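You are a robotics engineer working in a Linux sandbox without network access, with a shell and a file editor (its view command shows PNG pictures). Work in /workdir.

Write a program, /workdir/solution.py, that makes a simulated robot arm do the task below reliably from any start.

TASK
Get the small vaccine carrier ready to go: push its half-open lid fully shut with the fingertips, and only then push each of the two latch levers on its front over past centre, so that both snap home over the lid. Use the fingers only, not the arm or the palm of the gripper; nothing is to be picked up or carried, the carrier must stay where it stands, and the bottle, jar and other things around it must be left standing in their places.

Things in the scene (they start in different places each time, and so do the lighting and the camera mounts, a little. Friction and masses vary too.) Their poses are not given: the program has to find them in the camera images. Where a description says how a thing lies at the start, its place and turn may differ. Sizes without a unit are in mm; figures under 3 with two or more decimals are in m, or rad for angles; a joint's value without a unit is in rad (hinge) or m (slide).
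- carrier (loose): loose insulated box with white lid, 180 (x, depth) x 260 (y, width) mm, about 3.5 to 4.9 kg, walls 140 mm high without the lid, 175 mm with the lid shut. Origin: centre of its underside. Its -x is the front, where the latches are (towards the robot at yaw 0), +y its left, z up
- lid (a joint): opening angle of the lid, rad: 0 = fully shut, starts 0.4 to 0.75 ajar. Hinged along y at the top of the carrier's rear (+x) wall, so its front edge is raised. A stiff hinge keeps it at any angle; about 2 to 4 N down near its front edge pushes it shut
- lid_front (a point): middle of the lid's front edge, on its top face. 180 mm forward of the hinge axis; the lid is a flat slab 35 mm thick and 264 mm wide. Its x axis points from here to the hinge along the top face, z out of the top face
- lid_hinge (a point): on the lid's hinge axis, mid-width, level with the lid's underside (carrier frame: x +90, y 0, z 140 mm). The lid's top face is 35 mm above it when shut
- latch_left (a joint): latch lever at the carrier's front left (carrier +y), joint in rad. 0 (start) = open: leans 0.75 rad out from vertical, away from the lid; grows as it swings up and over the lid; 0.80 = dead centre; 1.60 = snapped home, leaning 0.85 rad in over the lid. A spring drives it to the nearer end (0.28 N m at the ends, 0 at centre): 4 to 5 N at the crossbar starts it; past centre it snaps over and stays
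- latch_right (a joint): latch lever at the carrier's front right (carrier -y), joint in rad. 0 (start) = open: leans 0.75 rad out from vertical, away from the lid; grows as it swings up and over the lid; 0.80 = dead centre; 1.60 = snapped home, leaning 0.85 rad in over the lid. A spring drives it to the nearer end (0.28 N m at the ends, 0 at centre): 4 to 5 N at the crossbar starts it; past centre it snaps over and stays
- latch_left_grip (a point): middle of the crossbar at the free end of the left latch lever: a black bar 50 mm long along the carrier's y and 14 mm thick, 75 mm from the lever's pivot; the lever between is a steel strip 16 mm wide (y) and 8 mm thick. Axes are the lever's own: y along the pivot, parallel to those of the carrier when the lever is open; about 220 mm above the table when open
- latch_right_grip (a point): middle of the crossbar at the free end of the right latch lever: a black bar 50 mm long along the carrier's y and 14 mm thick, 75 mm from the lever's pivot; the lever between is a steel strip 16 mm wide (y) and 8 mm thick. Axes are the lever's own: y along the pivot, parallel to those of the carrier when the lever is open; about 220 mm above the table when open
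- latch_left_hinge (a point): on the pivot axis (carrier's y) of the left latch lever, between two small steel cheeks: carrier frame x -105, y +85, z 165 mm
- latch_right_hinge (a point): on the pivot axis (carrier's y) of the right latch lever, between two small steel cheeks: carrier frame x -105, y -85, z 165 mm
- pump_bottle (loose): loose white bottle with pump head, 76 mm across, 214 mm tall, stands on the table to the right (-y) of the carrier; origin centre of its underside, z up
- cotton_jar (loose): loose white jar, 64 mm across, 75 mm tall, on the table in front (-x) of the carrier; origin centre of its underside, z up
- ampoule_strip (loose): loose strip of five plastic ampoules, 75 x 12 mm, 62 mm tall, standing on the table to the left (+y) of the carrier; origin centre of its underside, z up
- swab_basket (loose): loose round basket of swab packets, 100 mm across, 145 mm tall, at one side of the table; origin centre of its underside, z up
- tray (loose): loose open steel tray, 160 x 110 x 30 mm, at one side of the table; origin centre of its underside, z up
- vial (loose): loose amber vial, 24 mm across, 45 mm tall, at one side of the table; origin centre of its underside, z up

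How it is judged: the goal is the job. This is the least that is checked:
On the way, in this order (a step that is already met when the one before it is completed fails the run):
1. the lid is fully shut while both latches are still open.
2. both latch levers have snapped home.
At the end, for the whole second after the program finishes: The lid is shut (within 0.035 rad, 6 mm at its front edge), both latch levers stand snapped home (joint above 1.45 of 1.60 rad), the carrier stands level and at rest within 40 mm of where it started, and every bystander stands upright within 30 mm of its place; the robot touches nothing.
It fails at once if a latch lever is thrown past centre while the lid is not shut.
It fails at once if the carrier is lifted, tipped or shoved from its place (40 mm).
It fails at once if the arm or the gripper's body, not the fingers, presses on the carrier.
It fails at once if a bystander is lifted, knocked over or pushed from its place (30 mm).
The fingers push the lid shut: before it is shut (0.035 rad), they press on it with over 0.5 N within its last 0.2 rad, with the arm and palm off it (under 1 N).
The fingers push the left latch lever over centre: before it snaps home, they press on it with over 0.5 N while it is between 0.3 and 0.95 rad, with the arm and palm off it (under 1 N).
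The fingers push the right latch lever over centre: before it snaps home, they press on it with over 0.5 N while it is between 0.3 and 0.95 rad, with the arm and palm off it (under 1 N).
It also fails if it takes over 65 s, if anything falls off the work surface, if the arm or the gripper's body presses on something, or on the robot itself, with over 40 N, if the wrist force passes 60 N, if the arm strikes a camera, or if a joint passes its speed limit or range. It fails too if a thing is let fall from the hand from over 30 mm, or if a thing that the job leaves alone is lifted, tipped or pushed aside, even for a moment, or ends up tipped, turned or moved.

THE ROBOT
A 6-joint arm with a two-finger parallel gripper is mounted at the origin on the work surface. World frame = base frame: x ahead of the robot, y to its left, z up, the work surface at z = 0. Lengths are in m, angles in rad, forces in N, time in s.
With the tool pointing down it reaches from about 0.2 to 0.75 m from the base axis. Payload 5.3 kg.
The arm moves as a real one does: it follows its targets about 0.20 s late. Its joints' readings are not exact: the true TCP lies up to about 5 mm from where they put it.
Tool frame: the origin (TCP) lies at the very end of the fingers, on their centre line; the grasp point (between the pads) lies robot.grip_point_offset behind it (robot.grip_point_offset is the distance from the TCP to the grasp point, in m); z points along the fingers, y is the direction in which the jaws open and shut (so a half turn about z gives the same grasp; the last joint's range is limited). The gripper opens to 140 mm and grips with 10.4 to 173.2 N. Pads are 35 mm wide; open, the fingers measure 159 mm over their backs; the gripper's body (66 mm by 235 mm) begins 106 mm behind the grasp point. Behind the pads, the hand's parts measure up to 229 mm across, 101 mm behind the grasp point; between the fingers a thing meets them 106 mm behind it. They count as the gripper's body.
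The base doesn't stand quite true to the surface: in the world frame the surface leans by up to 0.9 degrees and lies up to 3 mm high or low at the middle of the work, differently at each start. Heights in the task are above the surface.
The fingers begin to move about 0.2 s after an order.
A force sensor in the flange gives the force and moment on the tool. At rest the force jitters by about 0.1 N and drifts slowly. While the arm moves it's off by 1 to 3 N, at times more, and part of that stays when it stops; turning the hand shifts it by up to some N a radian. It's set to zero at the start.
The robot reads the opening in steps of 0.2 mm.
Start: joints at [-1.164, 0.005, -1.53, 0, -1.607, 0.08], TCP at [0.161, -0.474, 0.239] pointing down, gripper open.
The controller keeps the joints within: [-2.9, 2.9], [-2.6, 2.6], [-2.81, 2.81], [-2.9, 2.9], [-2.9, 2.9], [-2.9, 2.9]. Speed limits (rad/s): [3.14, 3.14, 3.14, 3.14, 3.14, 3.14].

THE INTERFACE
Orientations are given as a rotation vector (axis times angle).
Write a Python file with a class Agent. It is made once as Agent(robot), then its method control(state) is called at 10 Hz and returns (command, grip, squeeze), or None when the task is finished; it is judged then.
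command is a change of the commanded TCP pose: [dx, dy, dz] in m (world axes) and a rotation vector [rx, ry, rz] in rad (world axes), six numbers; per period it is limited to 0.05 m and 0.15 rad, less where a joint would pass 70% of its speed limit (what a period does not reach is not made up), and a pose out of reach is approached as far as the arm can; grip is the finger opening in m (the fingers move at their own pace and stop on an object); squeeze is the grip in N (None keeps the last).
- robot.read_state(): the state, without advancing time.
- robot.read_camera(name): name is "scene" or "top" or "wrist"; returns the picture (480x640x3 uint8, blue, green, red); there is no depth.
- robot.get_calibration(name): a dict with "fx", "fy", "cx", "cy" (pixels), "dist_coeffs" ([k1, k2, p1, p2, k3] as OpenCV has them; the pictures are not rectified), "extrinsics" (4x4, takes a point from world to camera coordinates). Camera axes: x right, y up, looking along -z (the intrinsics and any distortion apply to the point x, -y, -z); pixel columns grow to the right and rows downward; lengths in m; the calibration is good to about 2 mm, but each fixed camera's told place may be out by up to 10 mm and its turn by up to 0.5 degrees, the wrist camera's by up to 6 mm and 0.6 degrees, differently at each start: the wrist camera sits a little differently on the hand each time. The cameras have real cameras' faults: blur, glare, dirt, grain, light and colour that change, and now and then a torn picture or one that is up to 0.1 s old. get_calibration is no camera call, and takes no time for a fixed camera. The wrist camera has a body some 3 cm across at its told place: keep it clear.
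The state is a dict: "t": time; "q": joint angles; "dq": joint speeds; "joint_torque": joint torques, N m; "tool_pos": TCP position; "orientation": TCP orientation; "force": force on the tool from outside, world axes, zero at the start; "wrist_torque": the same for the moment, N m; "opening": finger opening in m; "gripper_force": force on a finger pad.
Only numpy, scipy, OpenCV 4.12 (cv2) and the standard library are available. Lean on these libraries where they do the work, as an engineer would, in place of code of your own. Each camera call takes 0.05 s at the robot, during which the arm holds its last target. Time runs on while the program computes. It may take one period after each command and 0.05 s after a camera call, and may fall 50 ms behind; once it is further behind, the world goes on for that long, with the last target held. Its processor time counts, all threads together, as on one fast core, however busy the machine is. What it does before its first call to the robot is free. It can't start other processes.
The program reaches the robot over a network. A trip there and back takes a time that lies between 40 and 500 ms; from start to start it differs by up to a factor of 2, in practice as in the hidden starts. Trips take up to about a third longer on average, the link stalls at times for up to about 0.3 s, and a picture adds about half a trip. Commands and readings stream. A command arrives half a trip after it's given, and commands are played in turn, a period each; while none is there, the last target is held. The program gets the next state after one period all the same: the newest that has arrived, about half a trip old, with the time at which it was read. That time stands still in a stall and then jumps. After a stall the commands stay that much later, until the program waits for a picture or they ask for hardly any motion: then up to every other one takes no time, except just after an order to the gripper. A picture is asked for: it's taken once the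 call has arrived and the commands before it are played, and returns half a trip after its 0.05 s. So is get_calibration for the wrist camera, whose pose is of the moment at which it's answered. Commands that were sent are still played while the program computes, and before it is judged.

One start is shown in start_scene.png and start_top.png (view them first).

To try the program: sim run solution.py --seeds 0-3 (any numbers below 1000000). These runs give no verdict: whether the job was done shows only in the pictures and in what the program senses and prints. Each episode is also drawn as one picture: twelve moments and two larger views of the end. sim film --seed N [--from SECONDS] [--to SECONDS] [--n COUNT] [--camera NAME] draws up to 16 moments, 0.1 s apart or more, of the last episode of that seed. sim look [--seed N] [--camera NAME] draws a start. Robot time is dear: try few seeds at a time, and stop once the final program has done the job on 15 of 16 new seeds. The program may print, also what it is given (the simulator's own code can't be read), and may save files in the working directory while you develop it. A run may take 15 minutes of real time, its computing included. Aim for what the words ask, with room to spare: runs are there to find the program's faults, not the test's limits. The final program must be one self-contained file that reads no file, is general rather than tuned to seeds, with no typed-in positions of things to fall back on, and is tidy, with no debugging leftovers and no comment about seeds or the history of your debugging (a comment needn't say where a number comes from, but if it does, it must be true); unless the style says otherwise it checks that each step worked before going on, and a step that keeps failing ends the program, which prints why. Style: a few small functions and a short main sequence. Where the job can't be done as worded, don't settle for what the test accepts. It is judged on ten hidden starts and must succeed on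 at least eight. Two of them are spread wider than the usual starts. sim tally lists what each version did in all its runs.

View /workdir/start_scene.png

View /workdir/start_top.png

```bash
cd /workdir; ls -la; sim --help; sim run --help; sim look --help; sim film --help; nproc; python3 -V
```

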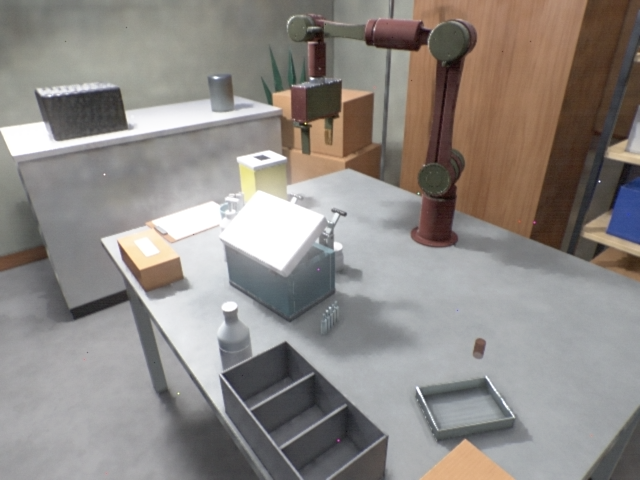

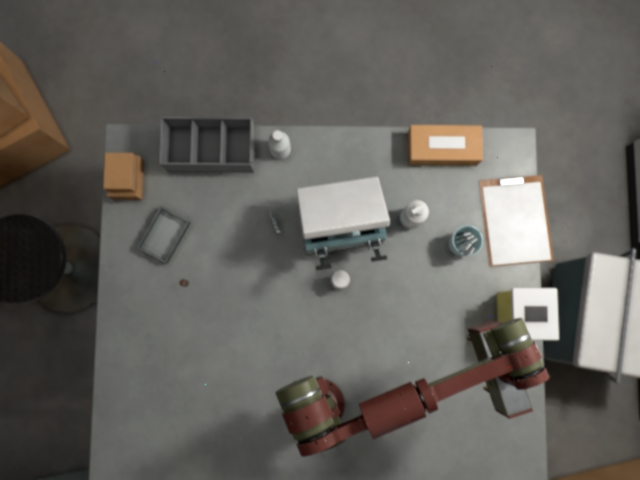

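```text
total 632
drwxr-xr-x  3 agent agent   4096 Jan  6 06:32 .
drwxr-xr-x 23 root  root    4096 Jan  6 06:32 ..
drwxr-xr-x  2 agent agent   4096 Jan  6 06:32 pics
-rw-r--r--  1 agent agent 372207 Jan  1  1970 start_scene.png
-rw-r--r--  1 agent agent 259502 Jan  1  1970 start_top.png
usage: sim [-h] {run,look,film,tally} ...

positional arguments:
  {run,look,film,tally}

options:
  -h, --help            show this help message and exit
usage: sim run [-h] [--seeds SEEDS] [--film] program

positional arguments:
  program

options:
  -h, --help     show this help message and exit
  --seeds SEEDS
  --film
usage: sim look [-h] [--seed SEED] [--camera CAMERA]

options:
  -h, --help       show this help message and exit
  --seed SEED
  --camera CAMERA
usage: sim film [-h] [--seed SEED] [--from START] [--to STOP] [--n N]
                [--camera CAMERA]

options:
  -h, --help       show this help message and exit
  --seed SEED
  --from START
  --to STOP
  --n N
  --camera CAMERA
4
Python 3.13.15
```

```bash
cd /workdir; for s in 1 2 3 4 5 6; do sim look --seed $s --camera top; sim look --seed $s --camera scene; done; sim look --seed 1 --camera wrist; ls pics; sim tally
```

```text
picture: /workdir/pics/look_1.png
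picture: /workdir/pics/look_2.png
picture: /workdir/pics/look_3.png
picture: /workdir/pics/look_4.png
picture: /workdir/pics/look_5.png
picture: /workdir/pics/look_6.png
picture: /workdir/pics/look_7.png
picture: /workdir/pics/look_8.png
picture: /workdir/pics/look_9.png
picture: /workdir/pics/look_10.png
picture: /workdir/pics/look_11.png
picture: /workdir/pics/look_12.png
picture: /workdir/pics/look_13.png
look_1.png
look_10.png
look_11.png
look_12.png
look_13.png
look_2.png
look_3.png
look_4.png
look_5.png
look_6.png
look_7.png
look_8.png
look_9.png
no runs yet
```

```bash
cd /workdir; python3 -c "
import cv2,numpy as np
I=[cv2.imread(f'pics/look_{i}.png') for i in range(1,14)]
print(I[0].shape)
for n,k in(('a',0),('b',1)):
    J=I[k:12:2]
    cv2.imwrite(n+'.png',np.vstack([np.hstack(J[:3]),np.hstack(J[3:])]))
"
```

View /workdir/a.png

View /workdir/b.png

View /workdir/pics/look_13.png

```text
(480, 640, 3)
```

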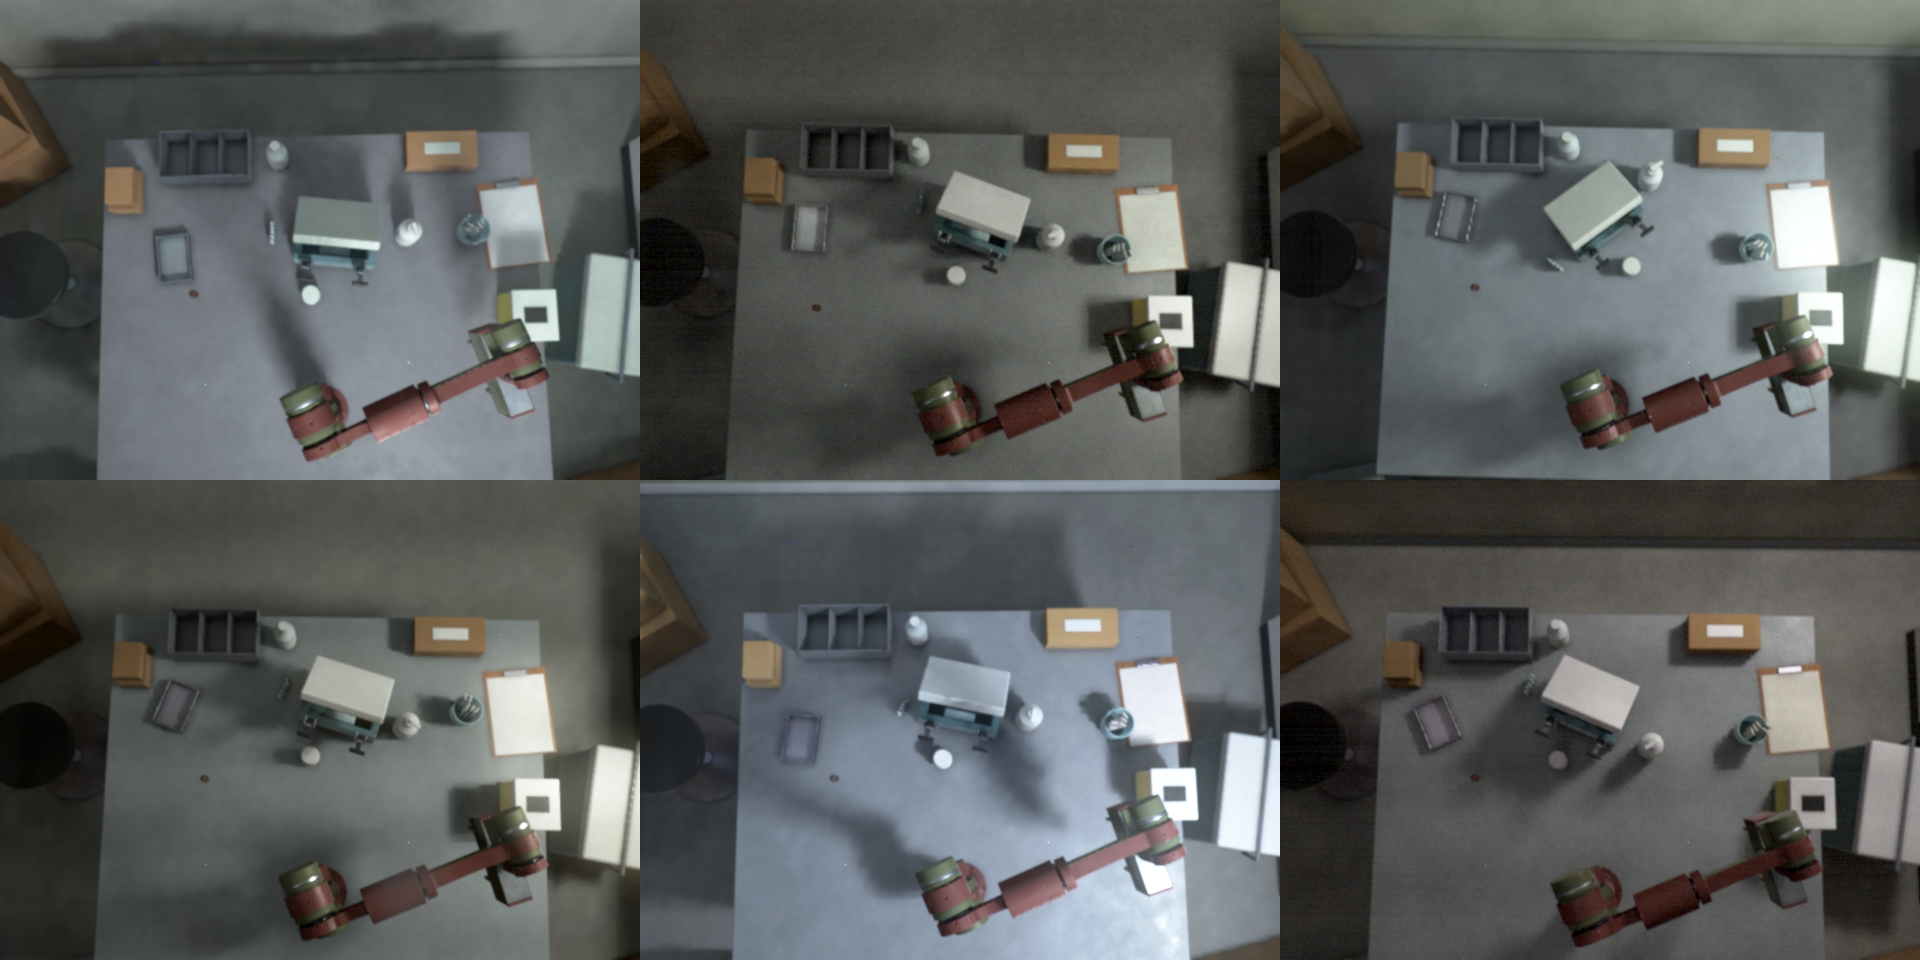

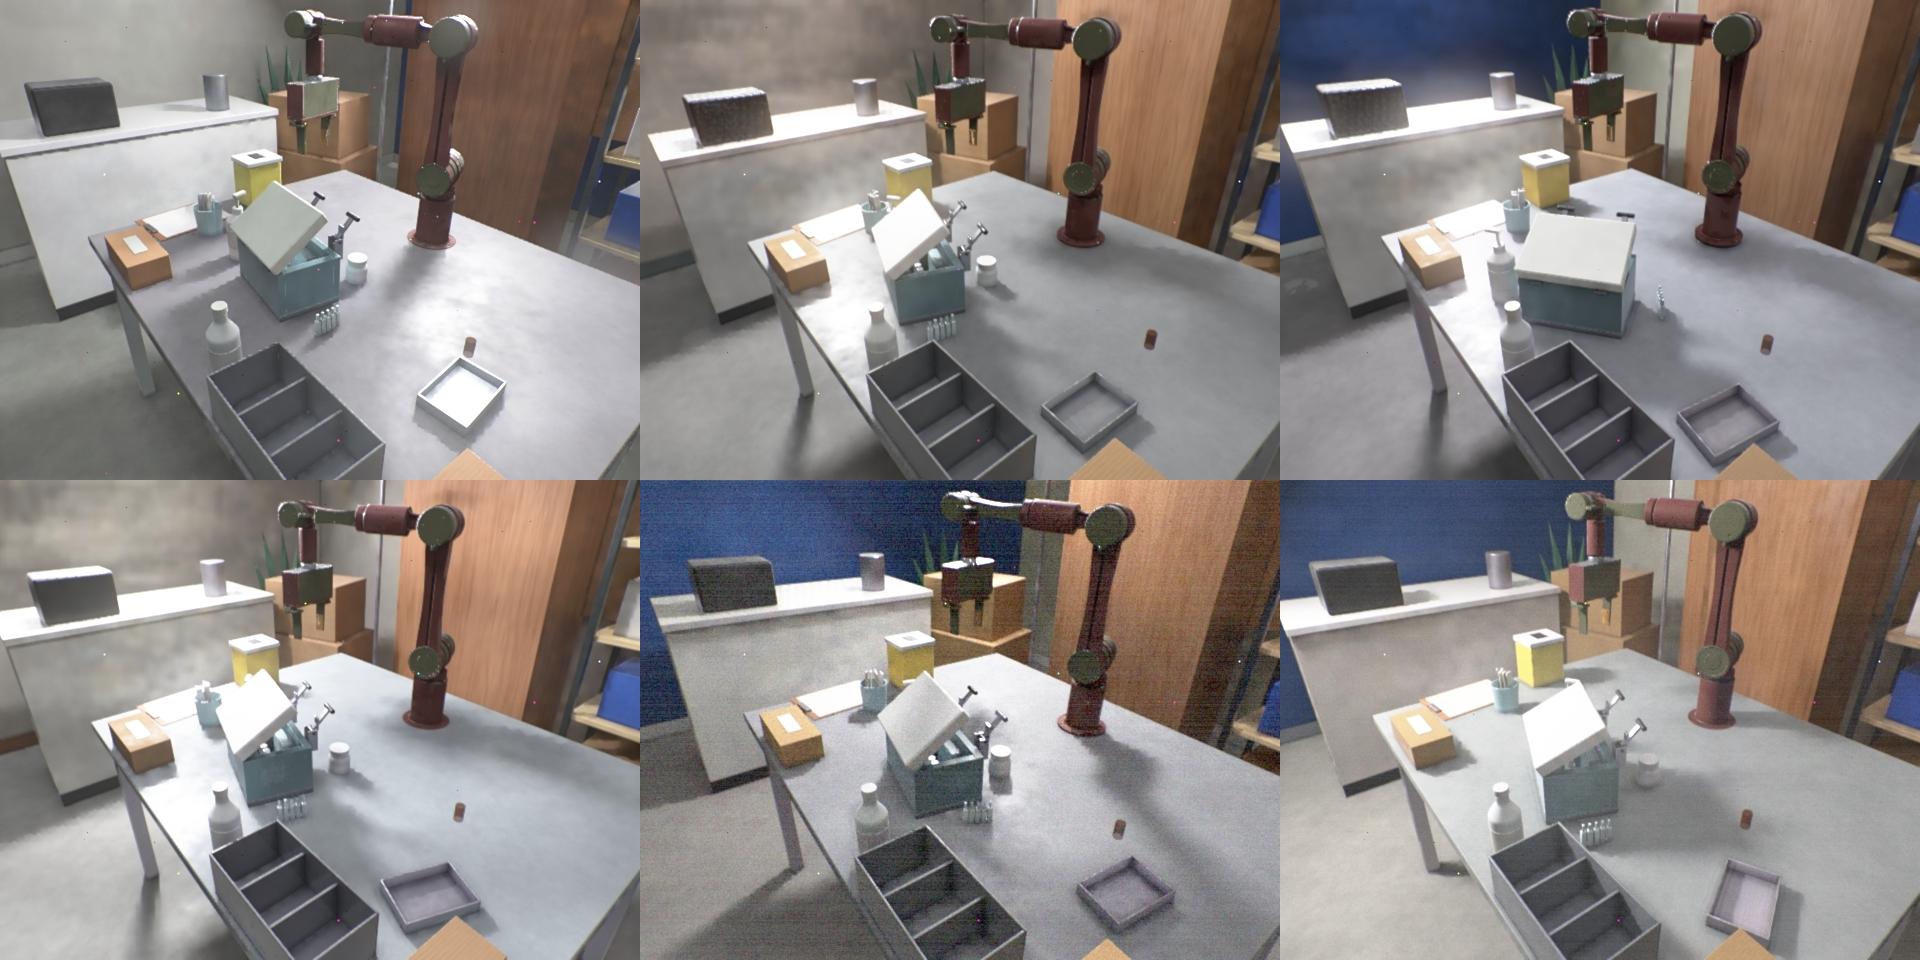

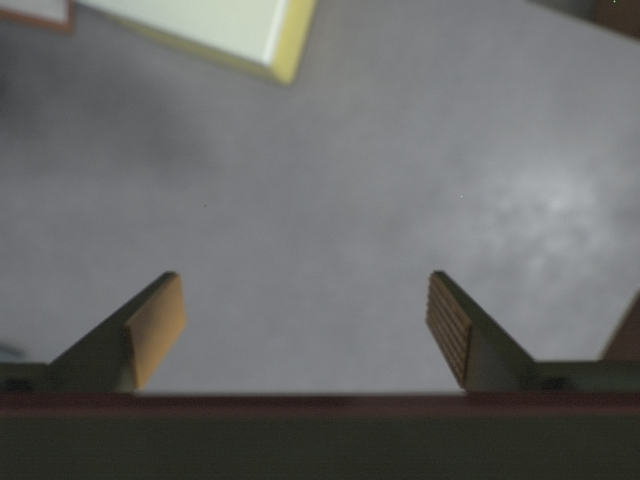

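```bash
cd /workdir; mkdir -p dev data; cat > dev/probe.py <<'E'
import numpy as np, pickle, time
np.set_printoptions(precision=4,suppress=True)
class Agent:
    def __init__(s,robot):
        s.r=robot
        print([a for a in dir(robot) if not a.startswith('_')], robot.grip_point_offset)
    def control(s,st):
        print(st)
        for n in('top','scene','wrist'): print(n,s.r.get_calibration(n))
        print(s.r.read_state())
        return None
E
sim run dev/probe.py --seeds 1
```

```text
seed 1: ran (1.36 s)
  peaks (forces smoothed over 0.04 s; joint_speed as a share of its limit): {'wrist_N': 0.04, 'joint_speed': 0.0}
  printed:
    ['IKError', 'get_calibration', 'grip_point_offset', 'read_camera', 'read_state'] 0.0115
    {'t': 0.0, 'q': array([-1.1638,  0.0056, -1.5302,  0.0002, -1.6067,  0.0802]), 'dq': array([-0.0006,  0.0005, -0.0026,  0.0002,  0.0031,  0.0025]), 'joint_torque': array([  0.3401, -32.1606,  28.3835,  -1.5423,   0.0427,   0.009 ]), 'tool_pos': array([ 0.1605, -0.4733,  0.238 ]), 'orientation': array([-2.5527,  1.8301,  0.0012]), 'force': array([0., 0., 0.]), 'wrist_torque': array([0.012 , 0.008 , 0.0045]), 'gripper_force': 0.0, 'opening': 0.140224}
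    top {'fx': 612.0666666666666, 'fy': 611.2933333333333, 'cx': 318.9666666666667, 'cy': 246.05999999999997, 'dist_coeffs': array([0., 0., 0., 0., 0.]), 'extrinsics': array([[-0.02  , -0.9998, -0.0066,  0.0343],
           [ 0.993 , -0.0206,  0.1165, -0.5382],
           [-0.1166, -0.0043,  0.9932, -2.0399],
           [ 0.    ,  0.    ,  0.    ,  1.    ]])}
    scene {'fx': 433.78, 'fy': 433.28, 'cx': 318.95, 'cy': 238.38, 'dist_coeffs': array([-0.0547,  0.0615,  0.0004,  0.0008, -0.0205]), 'extrinsics': array([[-0.7885,  0.6149,  0.0168,  0.3942],
           [-0.2712, -0.372 ,  0.8877,  0.0066],
           [ 0.5521,  0.6954,  0.46  , -1.5094],
           [ 0.    ,  0.    ,  0.    ,  1.    ]])}
    wrist {'fx': 391.36, 'fy': 390.91, 'cx': 322.73, 'cy': 239.64, 'dist_coeffs': array([-0.0546,  0.0603,  0.0001,  0.0009, -0.0196]), 'extrinsics': array([[-0.9468, -0.3219, -0.0007, -0.0078],
           [ 0.3089, -0.9078, -0.2839, -0.4413],
           [ 0.0907, -0.269 ,  0.9589, -0.596 ],
           [ 0.    ,  0.    ,  0.    ,  1.    ]])}
    {'t': 0.0333, 'q': array([-1.1638,  0.0056, -1.5303,  0.0002, -1.6067,  0.0802]), 'dq': array([-0.002 , -0.0004,  0.0023, -0.0014, -0.0002, -0.0017]), 'joint_torque': array([  0.3371, -32.3161,  28.3738,  -1.5402,   0.0326,  -0.0055]), 'tool_pos': array([ 0.1605, -0.4733,  0.238 ]), 'orientation': array([-2.5527,  1.8301,  0.0012]), 'force': array([-0.0439, -0.0343,  0.1717]), 'wrist_torque': array([-0.0034, -0.005 ,  0.008 ]), 'gripper_force': 0.0, 'opening': 0.140224}
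1 run
```

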